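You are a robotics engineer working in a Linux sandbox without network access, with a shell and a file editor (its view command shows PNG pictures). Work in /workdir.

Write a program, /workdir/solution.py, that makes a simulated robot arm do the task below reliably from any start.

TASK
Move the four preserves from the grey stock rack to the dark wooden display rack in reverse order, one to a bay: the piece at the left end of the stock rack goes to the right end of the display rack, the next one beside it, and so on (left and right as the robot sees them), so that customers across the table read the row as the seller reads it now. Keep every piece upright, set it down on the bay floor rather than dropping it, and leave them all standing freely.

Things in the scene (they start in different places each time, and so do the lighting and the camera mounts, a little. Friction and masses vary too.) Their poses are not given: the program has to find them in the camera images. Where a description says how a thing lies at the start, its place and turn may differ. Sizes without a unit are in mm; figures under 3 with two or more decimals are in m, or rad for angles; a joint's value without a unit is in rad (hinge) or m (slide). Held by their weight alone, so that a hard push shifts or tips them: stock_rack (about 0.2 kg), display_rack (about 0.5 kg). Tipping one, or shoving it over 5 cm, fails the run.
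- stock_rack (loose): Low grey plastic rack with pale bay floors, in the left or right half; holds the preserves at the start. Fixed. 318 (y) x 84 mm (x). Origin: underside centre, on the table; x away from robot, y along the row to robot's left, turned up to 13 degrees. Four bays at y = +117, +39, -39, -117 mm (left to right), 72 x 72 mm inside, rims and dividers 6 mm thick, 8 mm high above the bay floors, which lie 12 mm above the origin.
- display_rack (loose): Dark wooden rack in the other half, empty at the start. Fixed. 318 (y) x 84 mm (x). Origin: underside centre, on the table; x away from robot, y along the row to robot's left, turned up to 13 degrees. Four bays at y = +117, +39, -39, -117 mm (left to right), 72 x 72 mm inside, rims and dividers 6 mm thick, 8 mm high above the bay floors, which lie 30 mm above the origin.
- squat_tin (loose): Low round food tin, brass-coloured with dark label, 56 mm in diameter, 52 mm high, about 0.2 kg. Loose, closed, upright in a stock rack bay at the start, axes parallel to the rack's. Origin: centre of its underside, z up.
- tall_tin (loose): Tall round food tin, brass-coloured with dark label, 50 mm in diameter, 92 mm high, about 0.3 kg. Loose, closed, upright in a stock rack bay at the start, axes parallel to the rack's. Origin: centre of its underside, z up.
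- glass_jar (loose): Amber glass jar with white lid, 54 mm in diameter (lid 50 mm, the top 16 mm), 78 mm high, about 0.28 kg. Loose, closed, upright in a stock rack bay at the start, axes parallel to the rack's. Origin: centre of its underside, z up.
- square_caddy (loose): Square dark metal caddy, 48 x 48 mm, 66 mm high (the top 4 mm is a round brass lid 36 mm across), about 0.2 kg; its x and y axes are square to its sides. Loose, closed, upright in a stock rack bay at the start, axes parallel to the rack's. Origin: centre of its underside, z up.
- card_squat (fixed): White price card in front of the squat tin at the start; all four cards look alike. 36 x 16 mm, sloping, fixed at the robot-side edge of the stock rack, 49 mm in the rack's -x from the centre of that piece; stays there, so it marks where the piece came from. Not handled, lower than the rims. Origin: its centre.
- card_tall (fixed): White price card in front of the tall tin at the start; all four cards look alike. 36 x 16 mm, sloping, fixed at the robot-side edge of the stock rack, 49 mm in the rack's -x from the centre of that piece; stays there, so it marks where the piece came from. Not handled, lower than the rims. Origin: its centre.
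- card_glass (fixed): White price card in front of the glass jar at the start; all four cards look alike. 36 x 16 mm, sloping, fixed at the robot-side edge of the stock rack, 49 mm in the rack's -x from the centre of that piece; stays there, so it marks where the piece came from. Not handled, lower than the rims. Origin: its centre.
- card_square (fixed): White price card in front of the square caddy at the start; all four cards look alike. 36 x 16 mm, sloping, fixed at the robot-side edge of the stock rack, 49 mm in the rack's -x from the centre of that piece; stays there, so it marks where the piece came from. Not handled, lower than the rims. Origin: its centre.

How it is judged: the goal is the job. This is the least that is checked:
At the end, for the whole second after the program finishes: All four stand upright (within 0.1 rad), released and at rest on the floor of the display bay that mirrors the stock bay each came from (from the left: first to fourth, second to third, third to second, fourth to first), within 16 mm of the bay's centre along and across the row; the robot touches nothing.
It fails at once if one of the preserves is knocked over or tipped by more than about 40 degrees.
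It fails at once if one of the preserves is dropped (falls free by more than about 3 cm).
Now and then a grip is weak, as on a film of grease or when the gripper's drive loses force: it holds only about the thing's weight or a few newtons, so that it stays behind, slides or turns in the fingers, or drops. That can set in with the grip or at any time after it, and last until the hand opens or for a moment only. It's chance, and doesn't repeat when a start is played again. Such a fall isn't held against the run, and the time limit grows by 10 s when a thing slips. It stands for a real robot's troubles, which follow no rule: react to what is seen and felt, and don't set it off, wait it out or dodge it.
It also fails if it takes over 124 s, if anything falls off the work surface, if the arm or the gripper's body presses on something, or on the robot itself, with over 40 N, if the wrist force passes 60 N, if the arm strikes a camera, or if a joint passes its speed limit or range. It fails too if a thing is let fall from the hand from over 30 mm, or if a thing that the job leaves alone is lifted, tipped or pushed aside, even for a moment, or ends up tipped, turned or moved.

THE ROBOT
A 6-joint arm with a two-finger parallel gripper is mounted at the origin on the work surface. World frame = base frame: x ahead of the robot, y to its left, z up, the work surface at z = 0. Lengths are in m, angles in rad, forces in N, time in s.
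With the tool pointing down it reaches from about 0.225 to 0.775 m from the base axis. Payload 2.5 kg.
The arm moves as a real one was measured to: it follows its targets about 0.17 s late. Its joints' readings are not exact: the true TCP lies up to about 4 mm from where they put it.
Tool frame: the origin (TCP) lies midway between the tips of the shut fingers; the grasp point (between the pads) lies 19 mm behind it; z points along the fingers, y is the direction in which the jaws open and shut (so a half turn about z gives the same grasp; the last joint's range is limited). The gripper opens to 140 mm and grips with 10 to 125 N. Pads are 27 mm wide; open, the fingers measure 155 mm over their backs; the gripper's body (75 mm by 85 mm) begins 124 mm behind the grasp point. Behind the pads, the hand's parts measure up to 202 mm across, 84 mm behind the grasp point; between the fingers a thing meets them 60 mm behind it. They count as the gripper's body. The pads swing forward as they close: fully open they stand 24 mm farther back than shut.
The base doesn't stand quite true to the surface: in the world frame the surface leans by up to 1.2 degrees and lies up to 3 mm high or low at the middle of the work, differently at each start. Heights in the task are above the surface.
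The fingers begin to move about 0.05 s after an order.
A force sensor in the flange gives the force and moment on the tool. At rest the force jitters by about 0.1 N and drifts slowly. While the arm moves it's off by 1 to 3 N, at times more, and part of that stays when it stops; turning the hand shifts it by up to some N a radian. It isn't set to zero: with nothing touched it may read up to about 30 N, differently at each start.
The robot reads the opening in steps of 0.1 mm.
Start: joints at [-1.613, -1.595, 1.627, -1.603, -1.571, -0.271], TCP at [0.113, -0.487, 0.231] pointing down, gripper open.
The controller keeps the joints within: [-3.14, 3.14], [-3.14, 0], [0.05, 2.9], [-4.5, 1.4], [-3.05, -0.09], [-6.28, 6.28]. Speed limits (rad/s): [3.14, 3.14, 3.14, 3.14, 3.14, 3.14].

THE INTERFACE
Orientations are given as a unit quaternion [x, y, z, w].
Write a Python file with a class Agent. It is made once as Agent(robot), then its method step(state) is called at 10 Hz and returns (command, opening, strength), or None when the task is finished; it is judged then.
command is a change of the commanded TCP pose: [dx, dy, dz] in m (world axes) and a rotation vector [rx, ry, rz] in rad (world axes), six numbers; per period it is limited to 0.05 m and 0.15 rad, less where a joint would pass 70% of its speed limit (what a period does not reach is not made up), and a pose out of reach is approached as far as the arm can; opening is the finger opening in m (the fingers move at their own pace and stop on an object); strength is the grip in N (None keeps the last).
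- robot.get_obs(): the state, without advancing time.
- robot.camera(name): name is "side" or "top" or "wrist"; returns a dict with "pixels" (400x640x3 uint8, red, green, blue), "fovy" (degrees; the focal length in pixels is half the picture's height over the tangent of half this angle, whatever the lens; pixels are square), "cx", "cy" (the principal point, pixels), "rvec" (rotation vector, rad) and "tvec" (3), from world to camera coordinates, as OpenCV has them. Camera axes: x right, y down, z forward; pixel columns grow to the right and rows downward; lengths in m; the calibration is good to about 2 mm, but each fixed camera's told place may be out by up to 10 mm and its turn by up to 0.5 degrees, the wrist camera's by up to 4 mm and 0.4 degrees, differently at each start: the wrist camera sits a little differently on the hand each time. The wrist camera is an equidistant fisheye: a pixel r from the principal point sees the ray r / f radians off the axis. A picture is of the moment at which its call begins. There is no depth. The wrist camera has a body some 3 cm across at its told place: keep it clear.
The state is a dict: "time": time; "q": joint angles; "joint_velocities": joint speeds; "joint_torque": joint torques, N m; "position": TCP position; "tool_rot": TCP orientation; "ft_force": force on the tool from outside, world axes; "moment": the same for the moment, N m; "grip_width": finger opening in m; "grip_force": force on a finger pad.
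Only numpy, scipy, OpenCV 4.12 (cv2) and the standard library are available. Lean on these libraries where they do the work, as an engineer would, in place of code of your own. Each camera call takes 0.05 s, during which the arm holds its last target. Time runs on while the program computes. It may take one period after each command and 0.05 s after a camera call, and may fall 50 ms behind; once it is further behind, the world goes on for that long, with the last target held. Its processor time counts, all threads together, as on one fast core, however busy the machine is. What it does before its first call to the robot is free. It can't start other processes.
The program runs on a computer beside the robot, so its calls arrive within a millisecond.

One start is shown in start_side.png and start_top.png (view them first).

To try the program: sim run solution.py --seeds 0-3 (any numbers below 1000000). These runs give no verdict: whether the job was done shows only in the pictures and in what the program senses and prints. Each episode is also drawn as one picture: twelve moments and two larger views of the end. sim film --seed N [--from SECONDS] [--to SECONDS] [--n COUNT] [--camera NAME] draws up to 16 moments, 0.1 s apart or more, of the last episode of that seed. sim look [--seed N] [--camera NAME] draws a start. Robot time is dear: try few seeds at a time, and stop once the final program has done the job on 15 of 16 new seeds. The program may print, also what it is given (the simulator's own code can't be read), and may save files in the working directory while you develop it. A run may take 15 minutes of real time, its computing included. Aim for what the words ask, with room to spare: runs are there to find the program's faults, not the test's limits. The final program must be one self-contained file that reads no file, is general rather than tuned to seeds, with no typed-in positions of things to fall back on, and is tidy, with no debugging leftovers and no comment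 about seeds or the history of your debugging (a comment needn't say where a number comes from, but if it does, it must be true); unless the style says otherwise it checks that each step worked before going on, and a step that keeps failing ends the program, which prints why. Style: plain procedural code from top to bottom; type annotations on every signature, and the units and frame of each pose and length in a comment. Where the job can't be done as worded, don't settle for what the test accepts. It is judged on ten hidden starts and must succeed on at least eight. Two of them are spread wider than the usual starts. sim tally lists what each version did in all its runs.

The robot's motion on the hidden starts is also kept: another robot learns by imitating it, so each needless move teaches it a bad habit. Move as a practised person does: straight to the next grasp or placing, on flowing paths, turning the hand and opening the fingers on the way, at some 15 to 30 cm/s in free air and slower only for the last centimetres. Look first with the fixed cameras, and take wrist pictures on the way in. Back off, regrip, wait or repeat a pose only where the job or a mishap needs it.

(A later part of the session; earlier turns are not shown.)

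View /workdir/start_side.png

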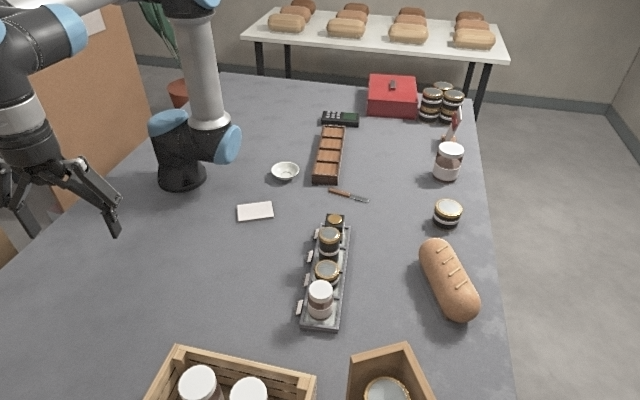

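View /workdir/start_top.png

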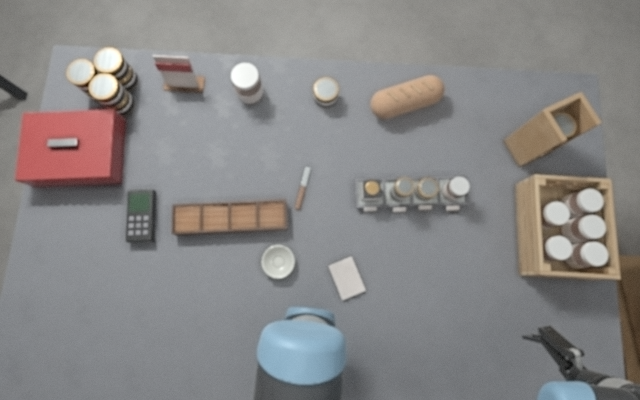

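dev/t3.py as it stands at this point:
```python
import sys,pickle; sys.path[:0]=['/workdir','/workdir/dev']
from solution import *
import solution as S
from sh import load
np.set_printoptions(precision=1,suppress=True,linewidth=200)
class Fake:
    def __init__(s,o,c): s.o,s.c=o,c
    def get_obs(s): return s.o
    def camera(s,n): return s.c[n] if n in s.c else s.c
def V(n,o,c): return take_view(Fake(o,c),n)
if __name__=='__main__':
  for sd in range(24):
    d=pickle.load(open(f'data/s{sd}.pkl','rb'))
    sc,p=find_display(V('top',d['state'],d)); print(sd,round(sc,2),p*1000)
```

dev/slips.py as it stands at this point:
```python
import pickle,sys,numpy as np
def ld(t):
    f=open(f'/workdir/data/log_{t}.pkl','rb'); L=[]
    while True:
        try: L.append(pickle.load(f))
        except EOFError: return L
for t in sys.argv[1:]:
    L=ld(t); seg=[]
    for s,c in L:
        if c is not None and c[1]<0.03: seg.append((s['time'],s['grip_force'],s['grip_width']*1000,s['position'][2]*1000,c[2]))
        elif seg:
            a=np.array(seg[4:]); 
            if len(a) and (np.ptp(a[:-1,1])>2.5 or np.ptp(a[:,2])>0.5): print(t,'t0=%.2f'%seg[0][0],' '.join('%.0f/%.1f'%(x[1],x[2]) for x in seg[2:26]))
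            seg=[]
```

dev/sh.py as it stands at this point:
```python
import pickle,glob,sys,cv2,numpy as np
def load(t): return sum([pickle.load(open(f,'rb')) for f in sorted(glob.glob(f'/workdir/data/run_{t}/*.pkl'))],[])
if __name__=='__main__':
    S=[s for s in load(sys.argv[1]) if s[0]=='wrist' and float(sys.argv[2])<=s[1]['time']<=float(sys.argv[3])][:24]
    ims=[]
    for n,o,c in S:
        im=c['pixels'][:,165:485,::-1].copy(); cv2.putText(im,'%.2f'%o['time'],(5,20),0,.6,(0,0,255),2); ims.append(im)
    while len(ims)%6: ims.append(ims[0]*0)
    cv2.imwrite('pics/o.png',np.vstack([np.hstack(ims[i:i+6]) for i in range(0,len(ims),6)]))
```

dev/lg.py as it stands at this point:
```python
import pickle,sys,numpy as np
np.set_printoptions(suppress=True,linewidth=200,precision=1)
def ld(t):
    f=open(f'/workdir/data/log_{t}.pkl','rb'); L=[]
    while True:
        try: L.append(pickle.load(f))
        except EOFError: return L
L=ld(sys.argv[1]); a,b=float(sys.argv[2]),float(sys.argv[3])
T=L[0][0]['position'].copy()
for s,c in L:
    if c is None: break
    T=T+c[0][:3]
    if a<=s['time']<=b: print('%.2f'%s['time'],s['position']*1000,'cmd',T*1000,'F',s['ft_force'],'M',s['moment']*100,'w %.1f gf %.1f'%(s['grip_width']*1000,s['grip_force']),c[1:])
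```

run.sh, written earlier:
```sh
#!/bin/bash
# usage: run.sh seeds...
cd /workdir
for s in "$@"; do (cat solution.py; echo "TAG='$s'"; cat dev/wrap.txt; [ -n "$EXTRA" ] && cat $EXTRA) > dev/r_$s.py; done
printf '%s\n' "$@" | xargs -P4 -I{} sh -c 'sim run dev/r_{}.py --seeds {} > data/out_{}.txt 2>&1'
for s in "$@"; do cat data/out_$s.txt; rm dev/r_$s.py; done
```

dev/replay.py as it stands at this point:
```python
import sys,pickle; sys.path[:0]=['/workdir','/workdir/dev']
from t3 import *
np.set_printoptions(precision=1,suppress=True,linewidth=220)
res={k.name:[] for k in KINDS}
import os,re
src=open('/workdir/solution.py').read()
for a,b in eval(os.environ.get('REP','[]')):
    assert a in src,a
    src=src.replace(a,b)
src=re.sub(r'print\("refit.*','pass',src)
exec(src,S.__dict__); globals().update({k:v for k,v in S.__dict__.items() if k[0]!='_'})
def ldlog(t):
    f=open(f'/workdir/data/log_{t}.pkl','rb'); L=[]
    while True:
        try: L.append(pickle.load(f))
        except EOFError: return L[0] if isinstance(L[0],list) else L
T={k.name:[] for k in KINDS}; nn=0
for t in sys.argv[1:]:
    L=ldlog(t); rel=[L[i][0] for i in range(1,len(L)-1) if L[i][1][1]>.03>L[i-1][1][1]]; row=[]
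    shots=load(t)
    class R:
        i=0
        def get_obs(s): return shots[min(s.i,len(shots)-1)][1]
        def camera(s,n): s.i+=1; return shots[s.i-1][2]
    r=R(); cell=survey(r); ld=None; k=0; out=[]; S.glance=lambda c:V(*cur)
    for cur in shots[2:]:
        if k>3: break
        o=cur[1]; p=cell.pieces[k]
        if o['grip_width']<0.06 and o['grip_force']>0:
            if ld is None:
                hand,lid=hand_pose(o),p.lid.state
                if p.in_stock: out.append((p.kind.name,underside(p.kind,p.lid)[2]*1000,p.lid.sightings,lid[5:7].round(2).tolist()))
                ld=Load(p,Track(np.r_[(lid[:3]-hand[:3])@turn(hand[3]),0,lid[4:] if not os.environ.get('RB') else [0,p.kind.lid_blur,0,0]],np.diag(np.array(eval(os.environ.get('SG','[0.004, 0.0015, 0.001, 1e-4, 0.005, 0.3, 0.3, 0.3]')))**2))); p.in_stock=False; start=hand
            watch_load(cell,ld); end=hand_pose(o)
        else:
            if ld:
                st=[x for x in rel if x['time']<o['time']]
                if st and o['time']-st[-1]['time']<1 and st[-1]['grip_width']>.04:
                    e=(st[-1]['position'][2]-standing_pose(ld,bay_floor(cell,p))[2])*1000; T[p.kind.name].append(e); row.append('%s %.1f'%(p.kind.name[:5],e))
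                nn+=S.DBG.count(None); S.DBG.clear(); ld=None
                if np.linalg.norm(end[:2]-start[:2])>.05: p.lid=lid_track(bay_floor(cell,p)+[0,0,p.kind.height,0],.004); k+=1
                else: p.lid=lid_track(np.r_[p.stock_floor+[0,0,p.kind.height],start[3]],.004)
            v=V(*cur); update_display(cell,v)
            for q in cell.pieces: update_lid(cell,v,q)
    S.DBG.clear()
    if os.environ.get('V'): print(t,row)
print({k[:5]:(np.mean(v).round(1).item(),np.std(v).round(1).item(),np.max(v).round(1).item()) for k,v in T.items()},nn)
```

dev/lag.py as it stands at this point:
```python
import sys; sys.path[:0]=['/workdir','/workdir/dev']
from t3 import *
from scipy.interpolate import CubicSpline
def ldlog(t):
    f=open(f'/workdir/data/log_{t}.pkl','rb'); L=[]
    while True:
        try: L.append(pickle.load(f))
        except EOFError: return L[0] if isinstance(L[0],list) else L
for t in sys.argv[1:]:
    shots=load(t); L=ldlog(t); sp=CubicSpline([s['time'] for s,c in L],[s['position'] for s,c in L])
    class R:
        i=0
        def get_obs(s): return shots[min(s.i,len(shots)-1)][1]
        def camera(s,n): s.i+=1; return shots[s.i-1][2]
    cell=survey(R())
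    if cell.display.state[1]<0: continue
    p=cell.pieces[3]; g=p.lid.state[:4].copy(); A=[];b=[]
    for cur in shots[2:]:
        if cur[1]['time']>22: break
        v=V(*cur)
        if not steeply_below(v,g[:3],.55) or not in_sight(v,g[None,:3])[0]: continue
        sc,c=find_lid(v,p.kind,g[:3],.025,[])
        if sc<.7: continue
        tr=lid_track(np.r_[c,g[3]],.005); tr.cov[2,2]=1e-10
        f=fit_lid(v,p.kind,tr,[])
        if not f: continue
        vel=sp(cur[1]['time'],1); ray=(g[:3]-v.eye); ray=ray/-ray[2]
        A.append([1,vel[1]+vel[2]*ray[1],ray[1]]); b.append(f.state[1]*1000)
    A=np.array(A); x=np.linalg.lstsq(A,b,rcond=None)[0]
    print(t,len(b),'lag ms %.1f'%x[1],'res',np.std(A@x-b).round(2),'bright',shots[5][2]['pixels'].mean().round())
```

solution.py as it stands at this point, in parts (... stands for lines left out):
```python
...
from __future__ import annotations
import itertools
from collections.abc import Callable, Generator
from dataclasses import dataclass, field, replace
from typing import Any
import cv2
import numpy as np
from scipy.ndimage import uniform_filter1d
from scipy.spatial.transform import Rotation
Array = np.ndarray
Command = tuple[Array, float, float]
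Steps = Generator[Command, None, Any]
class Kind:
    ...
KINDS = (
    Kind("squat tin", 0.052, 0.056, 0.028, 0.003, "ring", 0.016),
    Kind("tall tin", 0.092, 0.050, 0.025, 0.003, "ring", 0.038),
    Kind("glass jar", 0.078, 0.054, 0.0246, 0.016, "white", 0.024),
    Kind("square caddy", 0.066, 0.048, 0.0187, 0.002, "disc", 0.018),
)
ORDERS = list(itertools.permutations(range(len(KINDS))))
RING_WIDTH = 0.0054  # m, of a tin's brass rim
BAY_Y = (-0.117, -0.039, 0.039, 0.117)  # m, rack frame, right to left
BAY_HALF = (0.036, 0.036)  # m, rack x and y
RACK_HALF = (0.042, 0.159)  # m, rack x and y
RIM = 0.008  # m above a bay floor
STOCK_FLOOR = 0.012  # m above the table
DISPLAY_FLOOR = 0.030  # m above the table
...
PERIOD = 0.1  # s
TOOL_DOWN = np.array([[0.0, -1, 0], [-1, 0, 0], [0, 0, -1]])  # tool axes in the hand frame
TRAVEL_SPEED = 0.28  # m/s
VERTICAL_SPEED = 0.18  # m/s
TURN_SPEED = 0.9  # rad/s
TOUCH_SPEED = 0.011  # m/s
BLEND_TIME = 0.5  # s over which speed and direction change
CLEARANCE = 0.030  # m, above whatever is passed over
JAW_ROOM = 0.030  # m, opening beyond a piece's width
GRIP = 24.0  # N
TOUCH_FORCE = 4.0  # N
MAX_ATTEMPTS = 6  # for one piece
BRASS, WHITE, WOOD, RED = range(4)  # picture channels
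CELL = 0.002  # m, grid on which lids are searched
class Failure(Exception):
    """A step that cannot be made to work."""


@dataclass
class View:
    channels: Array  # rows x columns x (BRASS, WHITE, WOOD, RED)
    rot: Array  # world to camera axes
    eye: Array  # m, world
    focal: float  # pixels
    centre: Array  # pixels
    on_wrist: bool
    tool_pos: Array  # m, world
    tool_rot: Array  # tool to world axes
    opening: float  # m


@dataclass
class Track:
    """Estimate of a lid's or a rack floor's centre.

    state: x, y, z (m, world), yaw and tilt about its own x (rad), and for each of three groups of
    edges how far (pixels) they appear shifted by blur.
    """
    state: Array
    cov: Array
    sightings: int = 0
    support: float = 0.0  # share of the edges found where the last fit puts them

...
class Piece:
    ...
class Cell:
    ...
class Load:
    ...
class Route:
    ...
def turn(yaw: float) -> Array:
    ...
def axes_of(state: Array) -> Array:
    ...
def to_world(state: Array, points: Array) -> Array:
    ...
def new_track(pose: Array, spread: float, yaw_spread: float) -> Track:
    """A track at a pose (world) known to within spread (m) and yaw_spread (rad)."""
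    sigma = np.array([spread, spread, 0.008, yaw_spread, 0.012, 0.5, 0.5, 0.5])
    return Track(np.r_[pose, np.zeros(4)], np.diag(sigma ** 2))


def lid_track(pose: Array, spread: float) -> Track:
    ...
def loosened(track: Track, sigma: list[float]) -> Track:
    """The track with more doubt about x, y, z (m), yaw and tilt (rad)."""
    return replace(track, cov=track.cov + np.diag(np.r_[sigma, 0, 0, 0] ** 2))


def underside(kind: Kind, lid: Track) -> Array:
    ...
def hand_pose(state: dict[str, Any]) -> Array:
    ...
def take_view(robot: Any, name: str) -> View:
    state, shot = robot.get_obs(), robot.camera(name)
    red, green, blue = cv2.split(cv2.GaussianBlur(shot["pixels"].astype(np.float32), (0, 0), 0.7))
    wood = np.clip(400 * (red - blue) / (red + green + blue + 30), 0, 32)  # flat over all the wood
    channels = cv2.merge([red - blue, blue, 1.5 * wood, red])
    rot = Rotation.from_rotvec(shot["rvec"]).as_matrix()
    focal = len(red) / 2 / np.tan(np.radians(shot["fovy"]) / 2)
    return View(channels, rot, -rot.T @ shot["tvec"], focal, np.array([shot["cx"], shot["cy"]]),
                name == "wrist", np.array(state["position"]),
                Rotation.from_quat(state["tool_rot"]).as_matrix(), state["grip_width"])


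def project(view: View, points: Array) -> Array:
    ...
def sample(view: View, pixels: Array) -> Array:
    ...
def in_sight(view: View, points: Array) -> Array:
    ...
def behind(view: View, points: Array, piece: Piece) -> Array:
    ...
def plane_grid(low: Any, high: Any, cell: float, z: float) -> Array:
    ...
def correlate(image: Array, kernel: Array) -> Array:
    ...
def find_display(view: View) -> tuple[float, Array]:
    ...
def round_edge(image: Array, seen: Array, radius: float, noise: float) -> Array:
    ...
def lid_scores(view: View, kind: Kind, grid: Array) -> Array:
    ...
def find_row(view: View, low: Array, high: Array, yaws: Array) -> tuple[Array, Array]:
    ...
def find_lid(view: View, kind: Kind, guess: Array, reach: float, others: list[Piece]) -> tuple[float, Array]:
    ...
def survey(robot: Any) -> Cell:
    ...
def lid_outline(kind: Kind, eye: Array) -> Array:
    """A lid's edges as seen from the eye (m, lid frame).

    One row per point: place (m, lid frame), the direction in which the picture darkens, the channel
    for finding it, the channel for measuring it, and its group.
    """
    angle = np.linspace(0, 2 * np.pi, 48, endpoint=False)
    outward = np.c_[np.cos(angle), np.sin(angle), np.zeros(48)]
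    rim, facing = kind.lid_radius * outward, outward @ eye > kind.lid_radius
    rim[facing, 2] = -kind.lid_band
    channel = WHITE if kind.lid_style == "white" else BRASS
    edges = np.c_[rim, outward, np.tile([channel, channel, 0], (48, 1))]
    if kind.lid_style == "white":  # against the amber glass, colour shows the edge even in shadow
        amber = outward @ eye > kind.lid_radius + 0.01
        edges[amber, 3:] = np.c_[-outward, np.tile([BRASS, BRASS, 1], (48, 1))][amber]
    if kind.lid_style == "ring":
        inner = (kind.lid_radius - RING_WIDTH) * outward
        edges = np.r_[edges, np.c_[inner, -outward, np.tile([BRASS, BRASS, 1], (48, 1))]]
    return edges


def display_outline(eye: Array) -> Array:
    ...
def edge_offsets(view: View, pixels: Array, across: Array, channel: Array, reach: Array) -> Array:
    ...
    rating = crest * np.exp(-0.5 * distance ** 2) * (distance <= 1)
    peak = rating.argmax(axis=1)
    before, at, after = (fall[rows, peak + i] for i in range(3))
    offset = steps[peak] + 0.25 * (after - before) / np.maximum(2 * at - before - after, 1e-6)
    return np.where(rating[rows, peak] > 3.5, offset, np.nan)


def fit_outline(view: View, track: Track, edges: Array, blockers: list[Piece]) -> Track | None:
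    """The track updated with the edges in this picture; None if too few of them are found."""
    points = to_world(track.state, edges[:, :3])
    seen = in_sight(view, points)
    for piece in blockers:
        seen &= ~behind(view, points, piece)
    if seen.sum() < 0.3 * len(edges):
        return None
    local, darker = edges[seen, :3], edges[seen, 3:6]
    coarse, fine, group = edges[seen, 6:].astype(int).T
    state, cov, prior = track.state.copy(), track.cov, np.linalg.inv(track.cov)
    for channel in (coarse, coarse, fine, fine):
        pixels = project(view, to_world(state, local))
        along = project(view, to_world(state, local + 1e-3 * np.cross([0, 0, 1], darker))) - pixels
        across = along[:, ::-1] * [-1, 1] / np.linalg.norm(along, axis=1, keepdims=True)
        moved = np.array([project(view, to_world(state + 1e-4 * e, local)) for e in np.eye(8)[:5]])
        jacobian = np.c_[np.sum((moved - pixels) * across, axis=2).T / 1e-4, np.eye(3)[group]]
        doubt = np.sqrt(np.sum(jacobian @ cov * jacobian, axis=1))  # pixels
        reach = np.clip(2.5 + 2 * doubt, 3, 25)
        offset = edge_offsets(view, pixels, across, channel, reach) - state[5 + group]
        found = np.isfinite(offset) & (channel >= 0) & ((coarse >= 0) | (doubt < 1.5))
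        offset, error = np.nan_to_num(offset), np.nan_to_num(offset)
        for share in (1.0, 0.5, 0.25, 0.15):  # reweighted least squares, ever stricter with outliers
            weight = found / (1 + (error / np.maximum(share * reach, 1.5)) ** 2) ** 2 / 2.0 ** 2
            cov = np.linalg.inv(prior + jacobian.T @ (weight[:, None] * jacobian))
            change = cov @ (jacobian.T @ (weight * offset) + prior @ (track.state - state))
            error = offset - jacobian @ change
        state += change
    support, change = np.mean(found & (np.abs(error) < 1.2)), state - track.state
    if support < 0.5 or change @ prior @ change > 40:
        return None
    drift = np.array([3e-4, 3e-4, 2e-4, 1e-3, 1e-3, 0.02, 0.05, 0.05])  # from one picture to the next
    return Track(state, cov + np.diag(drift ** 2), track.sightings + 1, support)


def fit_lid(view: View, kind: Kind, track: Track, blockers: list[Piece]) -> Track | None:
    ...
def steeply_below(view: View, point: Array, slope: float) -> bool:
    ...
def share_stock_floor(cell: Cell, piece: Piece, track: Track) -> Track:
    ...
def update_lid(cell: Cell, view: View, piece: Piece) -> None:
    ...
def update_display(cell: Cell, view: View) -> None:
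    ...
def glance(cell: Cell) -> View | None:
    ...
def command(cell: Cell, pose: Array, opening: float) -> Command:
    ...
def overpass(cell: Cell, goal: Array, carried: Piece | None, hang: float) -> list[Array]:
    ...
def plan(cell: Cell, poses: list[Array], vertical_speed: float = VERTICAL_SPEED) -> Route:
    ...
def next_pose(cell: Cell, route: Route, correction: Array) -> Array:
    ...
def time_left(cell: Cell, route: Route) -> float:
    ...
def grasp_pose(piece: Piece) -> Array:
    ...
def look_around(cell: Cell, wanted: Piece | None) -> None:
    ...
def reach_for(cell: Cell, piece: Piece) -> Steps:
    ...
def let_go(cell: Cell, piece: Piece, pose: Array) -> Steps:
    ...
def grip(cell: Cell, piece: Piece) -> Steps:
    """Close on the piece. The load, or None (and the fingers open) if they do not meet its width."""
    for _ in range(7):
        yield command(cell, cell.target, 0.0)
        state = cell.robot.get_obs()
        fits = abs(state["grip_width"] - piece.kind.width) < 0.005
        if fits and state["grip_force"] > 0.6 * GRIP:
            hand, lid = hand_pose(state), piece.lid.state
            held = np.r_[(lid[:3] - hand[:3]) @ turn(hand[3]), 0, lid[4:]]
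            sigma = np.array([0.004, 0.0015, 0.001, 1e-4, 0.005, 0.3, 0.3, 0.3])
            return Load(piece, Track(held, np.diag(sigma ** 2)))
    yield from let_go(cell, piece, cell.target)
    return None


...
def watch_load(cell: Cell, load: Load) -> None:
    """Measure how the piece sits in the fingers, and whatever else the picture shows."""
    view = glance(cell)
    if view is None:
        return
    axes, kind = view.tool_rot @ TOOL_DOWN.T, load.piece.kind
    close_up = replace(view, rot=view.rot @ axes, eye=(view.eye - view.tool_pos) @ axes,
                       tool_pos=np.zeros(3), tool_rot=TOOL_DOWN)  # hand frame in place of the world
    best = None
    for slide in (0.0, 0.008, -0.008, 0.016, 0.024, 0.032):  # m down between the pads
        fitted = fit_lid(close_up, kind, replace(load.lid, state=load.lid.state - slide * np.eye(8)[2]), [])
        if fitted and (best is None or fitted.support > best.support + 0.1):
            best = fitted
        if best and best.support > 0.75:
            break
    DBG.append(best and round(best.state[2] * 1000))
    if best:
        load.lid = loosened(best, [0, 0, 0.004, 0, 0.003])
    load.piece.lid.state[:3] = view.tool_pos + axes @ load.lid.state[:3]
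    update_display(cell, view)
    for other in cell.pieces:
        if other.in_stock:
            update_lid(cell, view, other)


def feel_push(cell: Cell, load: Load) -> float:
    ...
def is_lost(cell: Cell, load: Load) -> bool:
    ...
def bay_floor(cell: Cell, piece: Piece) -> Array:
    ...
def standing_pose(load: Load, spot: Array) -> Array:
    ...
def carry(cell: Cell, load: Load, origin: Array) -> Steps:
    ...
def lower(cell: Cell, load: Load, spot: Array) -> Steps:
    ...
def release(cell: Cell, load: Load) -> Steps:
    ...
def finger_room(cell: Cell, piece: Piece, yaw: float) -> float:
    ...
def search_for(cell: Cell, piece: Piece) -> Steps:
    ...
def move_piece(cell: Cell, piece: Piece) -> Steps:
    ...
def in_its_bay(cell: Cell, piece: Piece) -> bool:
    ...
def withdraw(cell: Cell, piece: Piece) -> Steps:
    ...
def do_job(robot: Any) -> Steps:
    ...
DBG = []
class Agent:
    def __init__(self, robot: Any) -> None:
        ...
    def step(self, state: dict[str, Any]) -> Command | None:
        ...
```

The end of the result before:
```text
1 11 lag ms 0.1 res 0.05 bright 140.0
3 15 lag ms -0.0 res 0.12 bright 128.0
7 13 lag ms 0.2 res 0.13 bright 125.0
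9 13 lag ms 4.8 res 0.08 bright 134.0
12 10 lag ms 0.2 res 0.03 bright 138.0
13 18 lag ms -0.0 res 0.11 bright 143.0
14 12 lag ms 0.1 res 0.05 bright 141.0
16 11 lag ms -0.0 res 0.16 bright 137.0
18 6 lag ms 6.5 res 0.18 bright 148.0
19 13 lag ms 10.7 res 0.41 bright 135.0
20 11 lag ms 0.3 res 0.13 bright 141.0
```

```bash
cd /workdir; python3 - <<'E'
s=open('solution.py').read()
def rep(a,b):
    global s
    assert a in s,a
    s=s.replace(a,b)
rep("    eye: Array  # m, world\n","    eye: Array  # m, world\n    velocity: Array  # m/s, world\n")
rep("[red - blue, blue, 1.5","[red - blue, 2 * blue - red, 1.5")
rep('''    return View(channels, rot, -rot.T @ shot["tvec"], focal,''','''    after = robot.get_obs()
    velocity = (after["position"] - state["position"]) / max(after["time"] - state["time"], 0.01)
    return View(channels, rot, -rot.T @ shot["tvec"], velocity, focal,''')
rep('''    if kind.lid_style == "white":  # against the amber glass, colour shows the edge even in shadow
        amber = outward @ eye > kind.lid_radius + 0.01
        edges[amber, 3:] = np.c_[-outward, np.tile([BRASS, BRASS, 1], (48, 1))][amber]
''','')
rep('''    state: x, y, z (m, world), yaw and tilt about its own x (rad), and for each of three groups of
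    edges how far (pixels) they appear shifted by blur.''','''    state: x, y, z (m, world); yaw and tilt about its own x (rad); for each of three groups of edges
    how far (pixels) blur shifts them; and how far (s) the exposure makes a picture lag.''')
rep('''0.012, 0.5, 0.5, 0.5])
    return Track(np.r_[pose, np.zeros(4)],''','''0.012, 0.5, 0.5, 0.5, 0.006])
    return Track(np.r_[pose, np.zeros(4), 0.003],''')
rep("np.r_[sigma, 0, 0, 0]","np.r_[sigma, np.zeros(4)]")
rep("def fit_outline(",'''def pixels_of(view: View, state: Array, points: Array) -> Array:
    """Where points (m, a track's own frame) show in the picture."""
    return project(view, to_world(state, points) + state[8] * view.velocity)


def fit_outline(''')
rep("pixels = project(view, to_world(state, local))","pixels = pixels_of(view, state, local)")
rep("project(view, to_world(state, local + 1e-3 * np.cross([0, 0, 1], darker)))","pixels_of(view, state, local + 1e-3 * np.cross([0, 0, 1], darker))")
rep('''        moved = np.array([project(view, to_world(state + 1e-4 * e, local)) for e in np.eye(8)[:5]])
        jacobian = np.c_[np.sum((moved - pixels) * across, axis=2).T / 1e-4, np.eye(3)[group]]
''','''        moved = np.array([pixels_of(view, state + nudge, local) for nudge in 1e-4 * np.eye(len(state))])
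        jacobian = np.sum((moved - pixels) * across, axis=2).T / 1e-4
        jacobian[:, 5:8] = np.eye(3)[group]
''')
rep("0.02, 0.05, 0.05])","0.02, 0.05, 0.05, 0])")
rep("0.005, 0.3, 0.3, 0.3])","0.005, 0.3, 0.3, 0.3, 1e-4])")
rep("np.eye(8)[2]","np.eye(9)[2]")
rep("                       tool_pos=np.zeros(3), tool_rot=TOOL_DOWN)  # hand frame in place of the world","                       velocity=np.zeros(3), tool_pos=np.zeros(3), tool_rot=TOOL_DOWN)  # in the hand frame")
open('solution.py','w').write(s)
s=open('dev/replay.py').read()
s=s.replace("0.3, 0.3, 0.3]","0.3, 0.3, 0.3,1e-4]")
s=s.replace("    r=R(); cell","""    from scipy.interpolate import CubicSpline
    sp=CubicSpline([s['time'] for s,c in L],[s['position'] for s,c in L])
    def V(n,o,c):
        v=take_view(Fake(o,c),n); v.velocity=sp(o['time']+.025,1); return v
    r=R(); cell""")
s=s.replace("print(t,row)","print(t,row,round(cell.display.state[8]*1000,1),[round(float(o[1]),1) for o in out])")
open('dev/replay.py','w').write(s)
E
export OMP_NUM_THREADS=1; (V=1 python3 dev/replay.py 0 1 2 3 4 7 8 9 10 11 > /tmp/a) & (V=1 python3 dev/replay.py 12 13 14 15 16 17 18 19 20 21 >/tmp/b) & python3 dev/t3.py >/dev/null & wait; cat /tmp/a /tmp/b; python3 dev/slips.py 15 16 17 18 19 20 21 23
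cat > dev/drop.txt <<'E'
_st={'n':0,'t0':None,'prev':1}
def hook(st,c):
    closed=c[1]<0.03
    if closed and not _st['prev']<0.03: _st['n']+=1; _st['t0']=st['time']
    _st['prev']=c[1]
    n,dt=DROP[TAG]
    if closed and _st['n']==n and dt<=st['time']-_st['t0']<dt+0.26:
        print('inject',st['time'],st['position'].round(3)); return c[0],st['grip_width']+0.004,c[2]
    return c
E
echo "DROP={'3':(4,1.5),'21':(1,1.4),'16':(1,1.6),'17':(3,2.0)}" >> dev/drop.txt; EXTRA=dev/drop.txt dev/run.sh 3 21 16 17
```

```text
0 ['squar -2.4', 'tall  -2.0', 'glass -1.7'] 0.9 [18.2, 19.5, 19.6, 20.7]
1 ['glass -2.3', 'squar -1.3', 'squat -0.5'] -0.2 [11.8, 11.6, 12.2, 12.5]
2 ['tall  1.1', 'squar 4.2', 'squat 1.2'] 5.4 [12.8, 16.8, 16.6, 16.4]
3 ['glass -2.5', 'tall  -2.0', 'squar -1.3'] -0.6 [6.0, 9.8, 10.7, 10.6]
4 ['squat -2.5', 'tall  -0.5', 'glass -2.9'] 0.4 [10.3, 11.6, 10.6, 10.9]
7 ['glass -3.3', 'squat -0.9', 'squar -0.9'] -0.6 [7.3, 10.9, 13.3, 14.4]
8 ['squar 1.9', 'glass 1.9', 'tall  1.2'] 4.4 [10.5, 11.6, 11.8, 12.2]
9 ['tall  -3.7', 'squar -1.2', 'glass -1.8'] 4.9 [15.4, 15.0, 14.1, 13.5]
10 ['glass -2.1', 'squat -0.7', 'tall  -0.9'] 0.1 [11.9, 13.7, 13.1, 13.5]
11 ['tall  4.6', 'glass 4.5', 'squat 3.6'] 9.8 [7.0, 9.3, 8.3, 7.7]
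{'squat': (0.1, 1.9, 3.6), 'tall ': (-0.3, 2.4, 4.6), 'glass': (-1.1, 2.4, 4.5), 'squar': (-0.1, 2.1, 4.2)} 3
12 ['squar -0.9', 'glass 0.0', 'tall  -1.2'] 0.3 [22.1, 20.8, 19.7, 19.1]
13 ['squar 1.4', 'glass -0.9', 'tall  0.5'] 0.1 [12.0, 11.4, 12.7, 13.2]
14 ['squar -0.3', 'tall  -1.2', 'glass -2.2'] -0.3 [17.2, 14.7, 14.2, 12.5]
15 ['tall  -1.7', 'squar 0.5', 'squat -0.4', 'glass -1.6'] 10.0 [13.4, 17.5, 17.4, 17.7]
16 ['squat -1.8', 'tall  -0.3', 'squar 0.6', 'glass -0.0'] 0.1 [19.0, 18.3, 18.2, 17.3]
17 ['squar -3.9', 'glass -3.7', 'tall  -4.9', 'squat -3.9'] -0.2 [14.5, 15.3, 16.1, 18.0]
18 ['glass -1.2', 'squar 0.6', 'squat 0.5', 'tall  3.2'] 5.4 [17.4, 17.8, 18.2, 18.4]
19 ['glass 0.6', 'squat -1.7', 'tall  -2.3', 'squar -5.1'] 12.5 [10.3, 11.8, 12.0, 12.9]
20 ['squar -4.0', 'tall  -2.5', 'squat -2.4', 'glass -2.6'] -0.6 [14.1, 15.4, 15.0, 15.2]
21 ['squar -0.0', 'tall  2.1', 'glass 3.3', 'squat 3.2'] 0.4 [12.1, 12.8, 12.9, 12.5]
{'squat': (-0.9, 2.1, 3.2), 'tall ': (-0.8, 2.2, 3.2), 'glass': (-0.8, 1.8, 3.3), 'squar': (-1.1, 2.2, 1.4)} 0
18 t0=27.06 24/49.3 25/49.3 24/49.3 24/49.3 24/49.3 24/49.3 24/49.3 24/49.3 24/49.3 24/49.3 24/49.3 24/49.3 24/49.3 24/49.3 24/49.3 24/49.3 24/49.3 24/49.3 24/49.3 24/49.3 24/49.3 28/49.1 28/49.1
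19 t0=3.54 24/53.1 24/53.0 23/53.0 27/52.9 27/52.9 27/52.9 27/52.9 27/52.9 27/52.9 27/52.9 27/52.9 27/52.9 27/52.9 27/52.9 27/52.9 27/52.9 27/52.9 27/52.9 27/52.9 27/52.9 27/52.9 27/52.9 27/52.9 27/52.9
23 t0=4.46 24/49.3 24/49.3 23/49.3 11/49.5 9/49.5 11/49.4
23 t0=6.31 24/49.3 24/49.3 24/49.3 24/49.1 24/48.8 24/48.4 24/48.3
seed 3: ran (41.38 s, 0.23 s of it while the program computed)
  peaks (forces smoothed over 0.04 s; joint_speed as a share of its limit): {'wrist_N': 19.85, 'joint_speed': 0.3}
  printed:
    3.58 glass jar [ 512.4 -213.     4.4] [ 0.  -0.2  0. ] 4
      touch 5.4 gap 0.5 [61, 60, 60, 60, 60, 60, 60, 60, 60, 60, 60, 60, 60, 60, 59]
    11.88 tall tin [ 506.  -135.7    9.6] [ 0.01 -0.06 -0.35] 10
      touch 0.0 gap 2.9 [53, 52]
    The grip on the tall tin gave way; put it back to grip again. 12.475
    The tall tin is not where it was expected.
      SEARCH [(0.97, np.float64(1.0), array([ 503., -136.,   99.,   70.,   -6.])), (0.96, np.float64(1.0), array([499.,   2., 105.,  70.,  12.])), (0.86, np.float64(1.0), array([499.,   0., 110.,  70.,  -8.]))]
    16.07 tall tin [ 503.4 -135.6    8.7] [ 0.04 -0.1  -0.24] 7
      touch 9.0 gap -1.5 [54, 54, 54, 54, 53, 53, 53, 53, 53, 53, 53, 54]
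    23.32 square caddy [502.6 -57.5  10.9] [-0.   -0.22  0.  ] 20
    inject 24.925 [0.488 0.087 0.109]
    inject 25.025 [0.485 0.116 0.106]
    The square caddy slipped out of the fingers. 25.325 [47, 47, 47, 47, 47, 47, 41, None]
      SEARCH [(0.94, np.float64(1.0), array([ 477.,  136.,   86., -132.,  -13.])), (0.96, np.float64(1.0), array([ 477.,  137.,   92., -132.,   -9.])), (0.97, np.float64(1.0), array([ 476.,  139.,   98., -132.,    1.]))]
    29.18 square caddy [476.9 139.7  36.6] [-0.01 -0.17  0.  ] 9
    No firm grip on the square caddy.
    30.68 square caddy [475.9 139.9  36.5] [-0.02 -0.17  0.  ] 11
      touch 5.2 gap -0.5 [43, 43, 43, 43, 43, 43]
    35.73 squat tin [495.9  17.5  10.2] [ 0.02 -0.36 -0.23] 37
      touch 18.5 gap -1.3 [35, 35, 35, 35, 35, 36, 35]
      final glass jar [-0.9  0.1 -0.4] -0.001 6
      final tall tin [-0.5  0.3 -1.1] 0.006 8
      final square caddy [-0.9 -0.1 -0.6] -0.004 5
      final squat tin [ 0.5 -0.3 -1.7] 0.005 5
    All four preserves stand in their display bays.
seed 3 drawn, picture: /workdir/pics/film_58_3.png
1 run
seed 21: ran (29.12 s, 0.17 s of it while the program computed)
  peaks (forces smoothed over 0.04 s; joint_speed as a share of its limit): {'wrist_N': 16.48, 'joint_speed': 0.32}
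  printed:
    4.28 square caddy [457.7  83.4  11.8] [-0.   -0.12  0.  ] 5
    inject 5.725 [0.584 0.038 0.081]
    inject 5.875 [0.605 0.03  0.074]
      touch 21.4 gap 14.4 [48, 48, 48, 48, 48, 48, None]
    8.53 tall tin [468.9 164.1  12.5] [ 0.    0.11 -0.08] 5
      touch 13.0 gap 1.8 [54, 53, 53, 53, 53, 53, 53, 53, 53, 53]
    14.82 glass jar [482.1 239.3  12.6] [-0.    0.03  0.  ] 3
      touch 15.3 gap 3.0 [53, 53, 53, 53, 53, 53, 52, 52, 52, 53, 53, 53, 53]
    22.12 squat tin [498.1 309.7  12.2] [-0.   -0.08  0.07] 4
      touch 6.8 gap 2.7 [35, 35, 35, 35, 35, 35, 35, 35, 35, 35, 35, 34, 35, 35]
      final square caddy [-5.1 -1.7  4. ] 0.002 9
      final tall tin [-1.9 -2.6  1.8] 0.002 6
      final glass jar [-0.3 -1.5  3.1] -0.002 4
      final squat tin [-0.1 -0.2  2.1] -0.003 5
    All four preserves stand in their display bays.
seed 21 drawn, picture: /workdir/pics/film_59_21.png
1 run
seed 16: ran (10.93 s, 0.18 s of it while the program computed)
  peaks (forces smoothed over 0.04 s; joint_speed as a share of its limit): {'wrist_N': 3.53, 'joint_speed': 0.22}
  printed:
    3.48 squat tin [ 592.  -379.7   19. ] [0.   0.08 0.  ] 5
    inject 5.0833 [ 0.567 -0.295  0.157]
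    inject 5.1833 [ 0.559 -0.267  0.157]
    inject 5.3333 [ 0.548 -0.23   0.155]
    The squat tin slipped out of the fingers. 5.7333 [36, 36, 35, 35, 35, 35, 28, None, None]
      SEARCH []
      SEARCH []
      SEARCH []
    Stopped: the squat tin is not to be found standing upright
seed 16 drawn, picture: /workdir/pics/film_57_16.png
1 run
seed 17: ran (24.88 s, 0.23 s of it while the program computed)
  peaks (forces smoothed over 0.04 s; joint_speed as a share of its limit): {'wrist_N': 21.56, 'joint_speed': 0.31}
  printed:
    4.03 square caddy [489.6   3.9  14.4] [0.   0.02 0.  ] 4
      touch 20.4 gap -3.9 [48, 48, 48, 48, 48, 48, 48]
    9.68 glass jar [495.2  77.3  14.8] [0.   0.18 0.  ] 6
      touch 10.5 gap -3.6 [54, 54, 54, 54, 54, 53, 54, 54, 54, 54, 54]
    17.03 tall tin [502.1 161.1  15.9] [ 0.    0.11 -0.39] 3
    inject 19.1333 [ 0.465 -0.146  0.173]
    inject 19.2333 [ 0.462 -0.176  0.175]
    The tall tin slipped out of the fingers. 19.5333 [54, 54, 53, 53, 53, 53, 53, 53, 45, None]
      SEARCH []
      SEARCH []
      SEARCH []
    Stopped: the tall tin is not to be found standing upright
seed 17 drawn, picture: /workdir/pics/film_60_17.png
1 run
```

View /workdir/pics/film_57_16.png

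View /workdir/pics/film_60_17.png

```bash
cd /workdir; python3 dev/sh.py 3 11.2 16; python3 dev/lg.py 3 12 13.5 | cut -c1-160;  python3 dev/lg.py 3 29 31.5; sim tally | tail -20
```

View /workdir/pics/o.png

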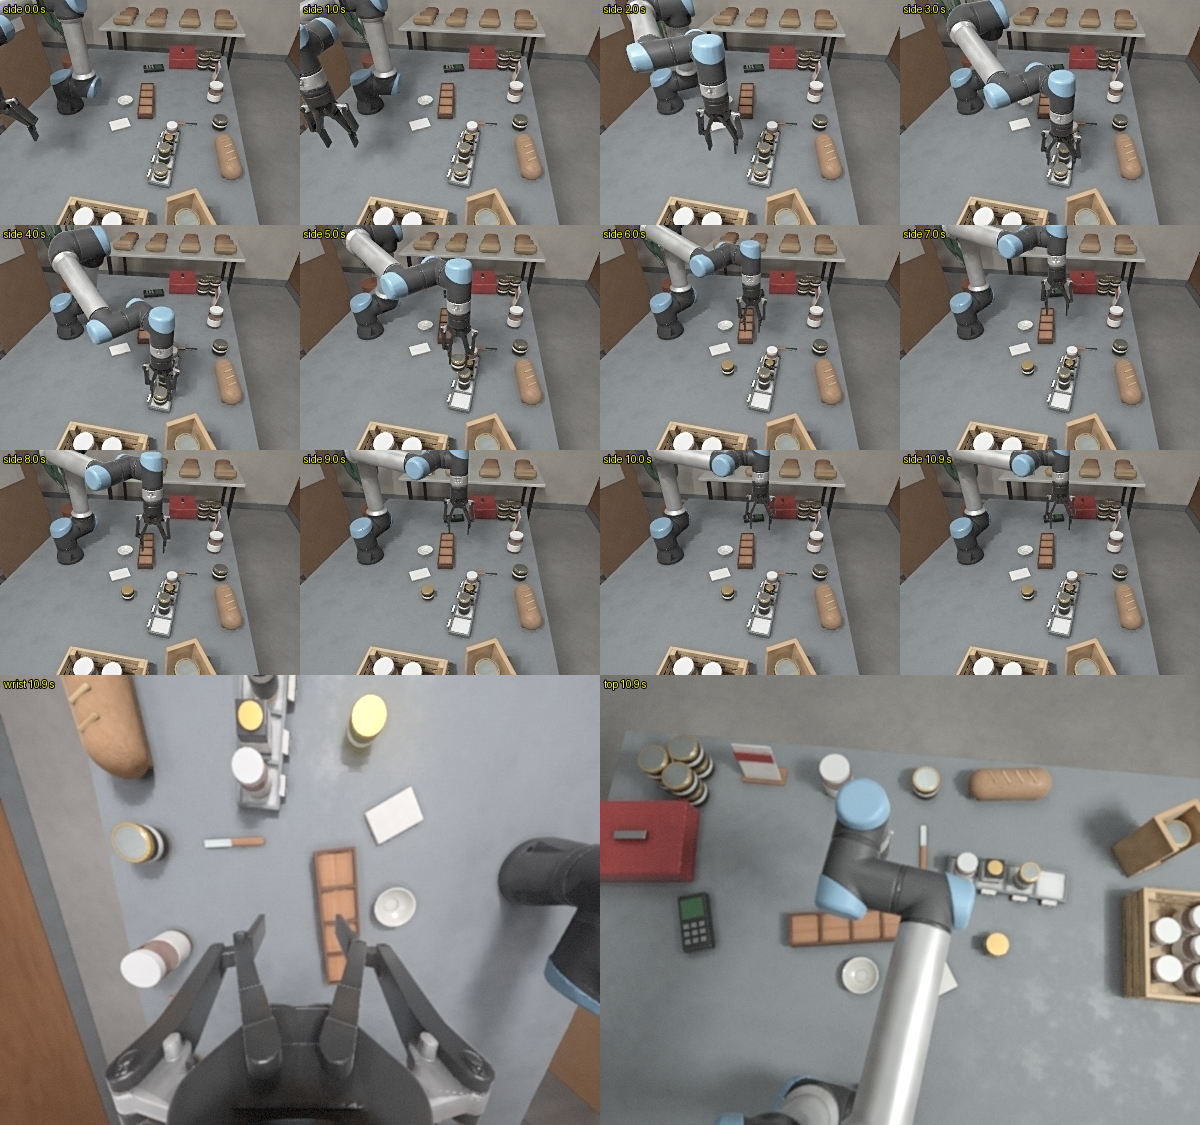

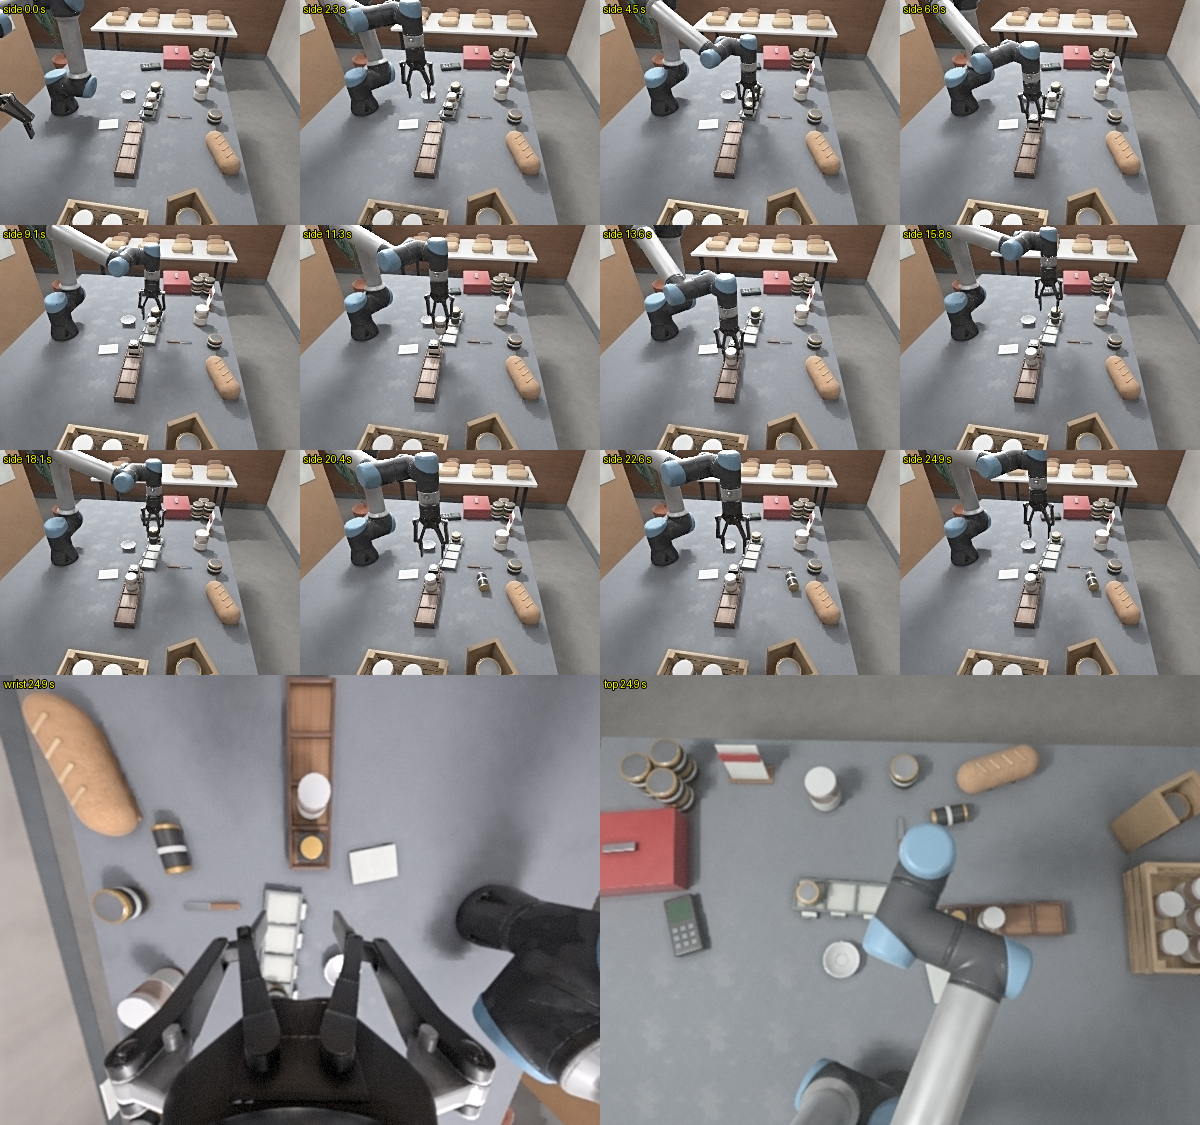

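```text
12.07 [ 506.4 -135.9   48.1] cmd [ 506.  -135.7   51.4] F [ 4.6 -1.4  4.1] M [ -6.7 -42.3   3.4] w 49.4 gf 23.7 (0.0, 24.0)
12.22 [ 506.3 -135.8   48.3] cmd [ 506.  -135.7   58.4] F [ 3.2 -0.4 -1.1] M [ -5.7 -25.3   1.9] w 49.4 gf 23.8 (0.0, 24.0)
12.32 [ 505.8 -135.6   50.1] cmd [ 506.  -135.7   52.3] F [ 3.5 -0.4 -2.9] M [ 0.8 -9.7  2.4] w 49.3 gf 23.3 (0.08, 24.0)
12.47 [ 506.2 -135.8   55.8] cmd [ 506.  -135.7   53.9] F [ 2.3 -0.4  0.4] M [ 1.1 -4.4  2.6] w 59.5 gf 0.0 (0.08, 24.0)
12.57 [ 506.1 -135.8   54.5] cmd [ 506.  -135.7   59.2] F [ 3.1  0.5 -0.3] M [ 0.9 -2.9  2.6] w 79.6 gf 0.0 (0.08, 24.0)
12.68 [ 505.9 -135.7   54.3] cmd [ 506.  -135.7   68. ] F [ 3.1  0.  -1. ] M [ 0.9 -3.4  3.3] w 80.0 gf 0.0 (0.08, 24.0)
12.78 [ 505.9 -135.7   57.5] cmd [ 506.  -135.7   80.4] F [ 2.8 -0.  -0.6] M [ 1.3 -2.7  2.8] w 80.0 gf 0.0 (0.08, 24.0)
12.88 [ 506.  -135.7   64.2] cmd [ 506.  -135.7   96.4] F [ 2.6 -0.  -1.2] M [ 1.3 -1.1  1.4] w 80.0 gf 0.0 (0.08, 24.0)
12.97 [ 506.  -135.7   74.6] cmd [ 506.  -135.7  114.4] F [ 3.4  0.4 -1.4] M [ 1.8 -2.4  2. ] w 80.0 gf 0.0 (0.08, 24.0)
13.07 [ 506.1 -135.8   88.4] cmd [ 506.  -135.7  132.4] F [ 2.6 -1.2 -0.5] M [ 0.  -3.5  3.7] w 80.0 gf 0.0 (0.08, 24.0)
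13.18 [ 506.3 -135.9  104.7] cmd [ 506.  -135.7  150.4] F [ 3.4  0.  -0.7] M [ 0.6 -3.   2.5] w 80.0 gf 0.0 (0.08, 24.0)
13.28 [ 506.4 -135.9  122.2] cmd [ 506.  -134.2  167.4] F [ 2.2 -1.8 -0.4] M [ 1.  -2.4  0.2] w 80.0 gf 0.0 (0.08, 24.0)
13.38 [ 506.4 -135.8  140. ] cmd [ 506.  -127.2  180.9] F [ 4.4 -0.8  1. ] M [-0.8 -4.5  3.4] w 80.0 gf 0.0 (0.08, 24.0)
13.47 [ 506.4 -134.5  157.2] cmd [ 505.8 -114.6  190.9] F [ 3.5 -1.1  0.3] M [-7.5 -2.4  2.4] w 80.0 gf 0.0 (0.08, 24.0)
29.07 [476.8 139.7  61.2] cmd [476.9 139.7  59.6] F [ 2.8 -0.5 -0. ] M [ 0.2 -1.4  3.4] w 78.0 gf 0.0 (0.078, 24.0)
29.18 [476.9 139.7  60.1] cmd [476.9 139.7  59.6] F [ 2.9 -0.1  0.3] M [ 1.7 -2.   2.4] w 78.0 gf 0.0 (0.0, 24.0)
29.27 [476.9 139.7  59.8] cmd [476.9 139.7  59.6] F [ 2.7 -0.4  0.3] M [ 0.3 -2.5  2.1] w 68.1 gf 0.0 (0.0, 24.0)
29.38 [477.2 139.6  60.1] cmd [476.9 139.7  59.6] F [ 0.9 -1.   7.4] M [-20.5  39.1   1.3] w 61.0 gf 20.6 (0.0, 24.0)
29.48 [477.3 139.6  60.1] cmd [476.9 139.7  59.6] F [ 0.6 -0.8  7.6] M [-20.6  45.7   1.1] w 61.0 gf 20.6 (0.0, 24.0)
29.57 [477.3 139.6  60.1] cmd [476.9 139.7  59.6] F [ 0.3 -0.7  8. ] M [-20.4  47.2   0.2] w 61.0 gf 20.6 (0.0, 24.0)
29.68 [477.3 139.6  60.1] cmd [476.9 139.7  59.6] F [ 0.9 -0.6  7.7] M [-20.6  48.3   0.8] w 61.0 gf 20.6 (0.0, 24.0)
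29.77 [477.3 139.6  60.1] cmd [476.9 139.7  59.6] F [ 0.9 -0.6  7.9] M [-19.7  47.3  -0.1] w 61.0 gf 20.6 (0.0, 24.0)
29.88 [477.3 139.6  60.1] cmd [476.9 139.7  59.6] F [ 0.8 -0.7  7.8] M [-20.8  48.3   2.7] w 61.0 gf 20.6 (0.078, 24.0)
29.98 [477.  139.7  59.8] cmd [476.3 139.9  59.6] F [ 2.3 -0.1  0.8] M [ 2.  -0.1  1.8] w 71.1 gf 0.0 (0.078, 24.0)
30.12 [476.9 139.7  59.6] cmd [476.  140.1  59.5] F [ 2.7 -0.4  0.8] M [-0.8 -1.9  2.7] w 78.0 gf 0.0 (0.078, 24.0)
30.23 [476.5 139.8  59.6] cmd [475.9 140.   59.5] F [ 3.  -0.6  0.6] M [ 0.5 -3.2  1.1] w 78.0 gf 0.0 (0.078, 24.0)
30.38 [476.1 140.   59.6] cmd [475.9 139.9  59.5] F [ 3.3 -0.3  0. ] M [ 1.4 -1.8  3.1] w 78.0 gf 0.0 (0.078, 24.0)
30.48 [476.  140.   59.5] cmd [475.9 139.9  59.5] F [ 3.2 -0.8  0.2] M [-0.5 -4.9  2.3] w 78.0 gf 0.0 (0.078, 24.0)
30.57 [475.9 139.9  59.5] cmd [475.9 139.9  59.5] F [ 2.8 -0.6  0.4] M [-1.3 -3.6  1.4] w 78.0 gf 0.0 (0.078, 24.0)
30.68 [475.9 139.9  59.5] cmd [475.9 139.9  59.5] F [ 3.  -0.3  0.4] M [ 0.7 -3.7  1.6] w 78.0 gf 0.0 (0.0, 24.0)
30.77 [475.9 139.9  59.5] cmd [475.9 139.9  59.5] F [ 3.3 -0.4  0.3] M [ 0.2 -3.2  4.7] w 68.1 gf 0.0 (0.0, 24.0)
30.88 [476.2 139.9  59.8] cmd [475.9 139.9  59.5] F [ 2.8 -0.6  4.4] M [-12.2  -4.9   2.3] w 60.3 gf 18.6 (0.0, 24.0)
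30.98 [476.2 139.9  59.8] cmd [475.9 139.9  59.5] F [ 2.8 -0.6  4.7] M [-12.1  -4.    0.3] w 60.3 gf 18.7 (0.0, 24.0)
31.07 [476.  139.9  59.6] cmd [475.9 139.9  63.3] F [ 2.9 -0.5  1.9] M [-1.9  3.4  1.7] w 47.2 gf 32.3 (0.0, 24.0)
31.23 [475.8 139.9  59.8] cmd [475.8 141.2  69.6] F [ 3.1 -0.4 -2.6] M [ 1.6 -2.5  2.4] w 47.2 gf 31.9 (0.0, 24.0)
31.32 [475.6 140.1  61.9] cmd [475.1 153.3  79.1] F [ 3.3 -1.  -2.6] M [-1.5 -4.7  2.7] w 47.2 gf 31.9 (0.0, 24.0)
31.48 [475.6 141.9  68.2] cmd [474.2 168.4  85.5] F [ 3.  -1.1 -3.6] M [-18.6  -6.6   2.9] w 47.2 gf 31.9 (0.0, 24.0)
versions 1-20: 48 runs
version 21, dev/r_16.py: 1 runs, on seeds 16; peak wrist force 22 N, highest fall 0 mm, largest shift of a thing to be left alone 0 mm
version 22, dev/r_17.py: 1 runs, on seeds 17; peak wrist force 12 N, highest fall 0 mm, largest shift of a thing to be left alone 0 mm
version 23, dev/r_20.py: 1 runs, on seeds 20; peak wrist force 20 N, highest fall 0 mm, largest shift of a thing to be left alone 0 mm
version 24, dev/r_15.py: 1 runs, on seeds 15; peak wrist force 15 N, highest fall 0 mm, largest shift of a thing to be left alone 0 mm
version 25, dev/r_18.py: 1 runs, on seeds 18; peak wrist force 13 N, highest fall 0 mm, largest shift of a thing to be left alone 0 mm
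version 26, dev/r_19.py: 1 runs, on seeds 19; peak wrist force 10 N, highest fall 0 mm, largest shift of a thing to be left alone 0 mm
version 27, dev/r_21.py: 1 runs, on seeds 21; peak wrist force 15 N, highest fall 0 mm, largest shift of a thing to be left alone 0 mm
version 28, dev/r_23.py: 1 runs, on seeds 23; peak wrist force 13 N, highest fall 0 mm, largest shift of a thing to be left alone 0 mm
version 29, dev/r_16.py: 1 runs, on seeds 16; peak wrist force 4 N, highest fall 79 mm, largest shift of a thing to be left alone 0 mm
version 30, dev/r_17.py: 1 runs, on seeds 17; peak wrist force 22 N, highest fall 34 mm, largest shift of a thing to be left alone 0 mm
version 31, dev/r_21.py: 1 runs, on seeds 21; peak wrist force 16 N, highest fall 5 mm, largest shift of a thing to be left alone 0 mm
version 32, dev/r_3.py: 1 runs, on seeds 3; peak wrist force 20 N, highest fall 30 mm, largest shift of a thing to be left alone 0 mm
The program as it stands hasn't run.
```

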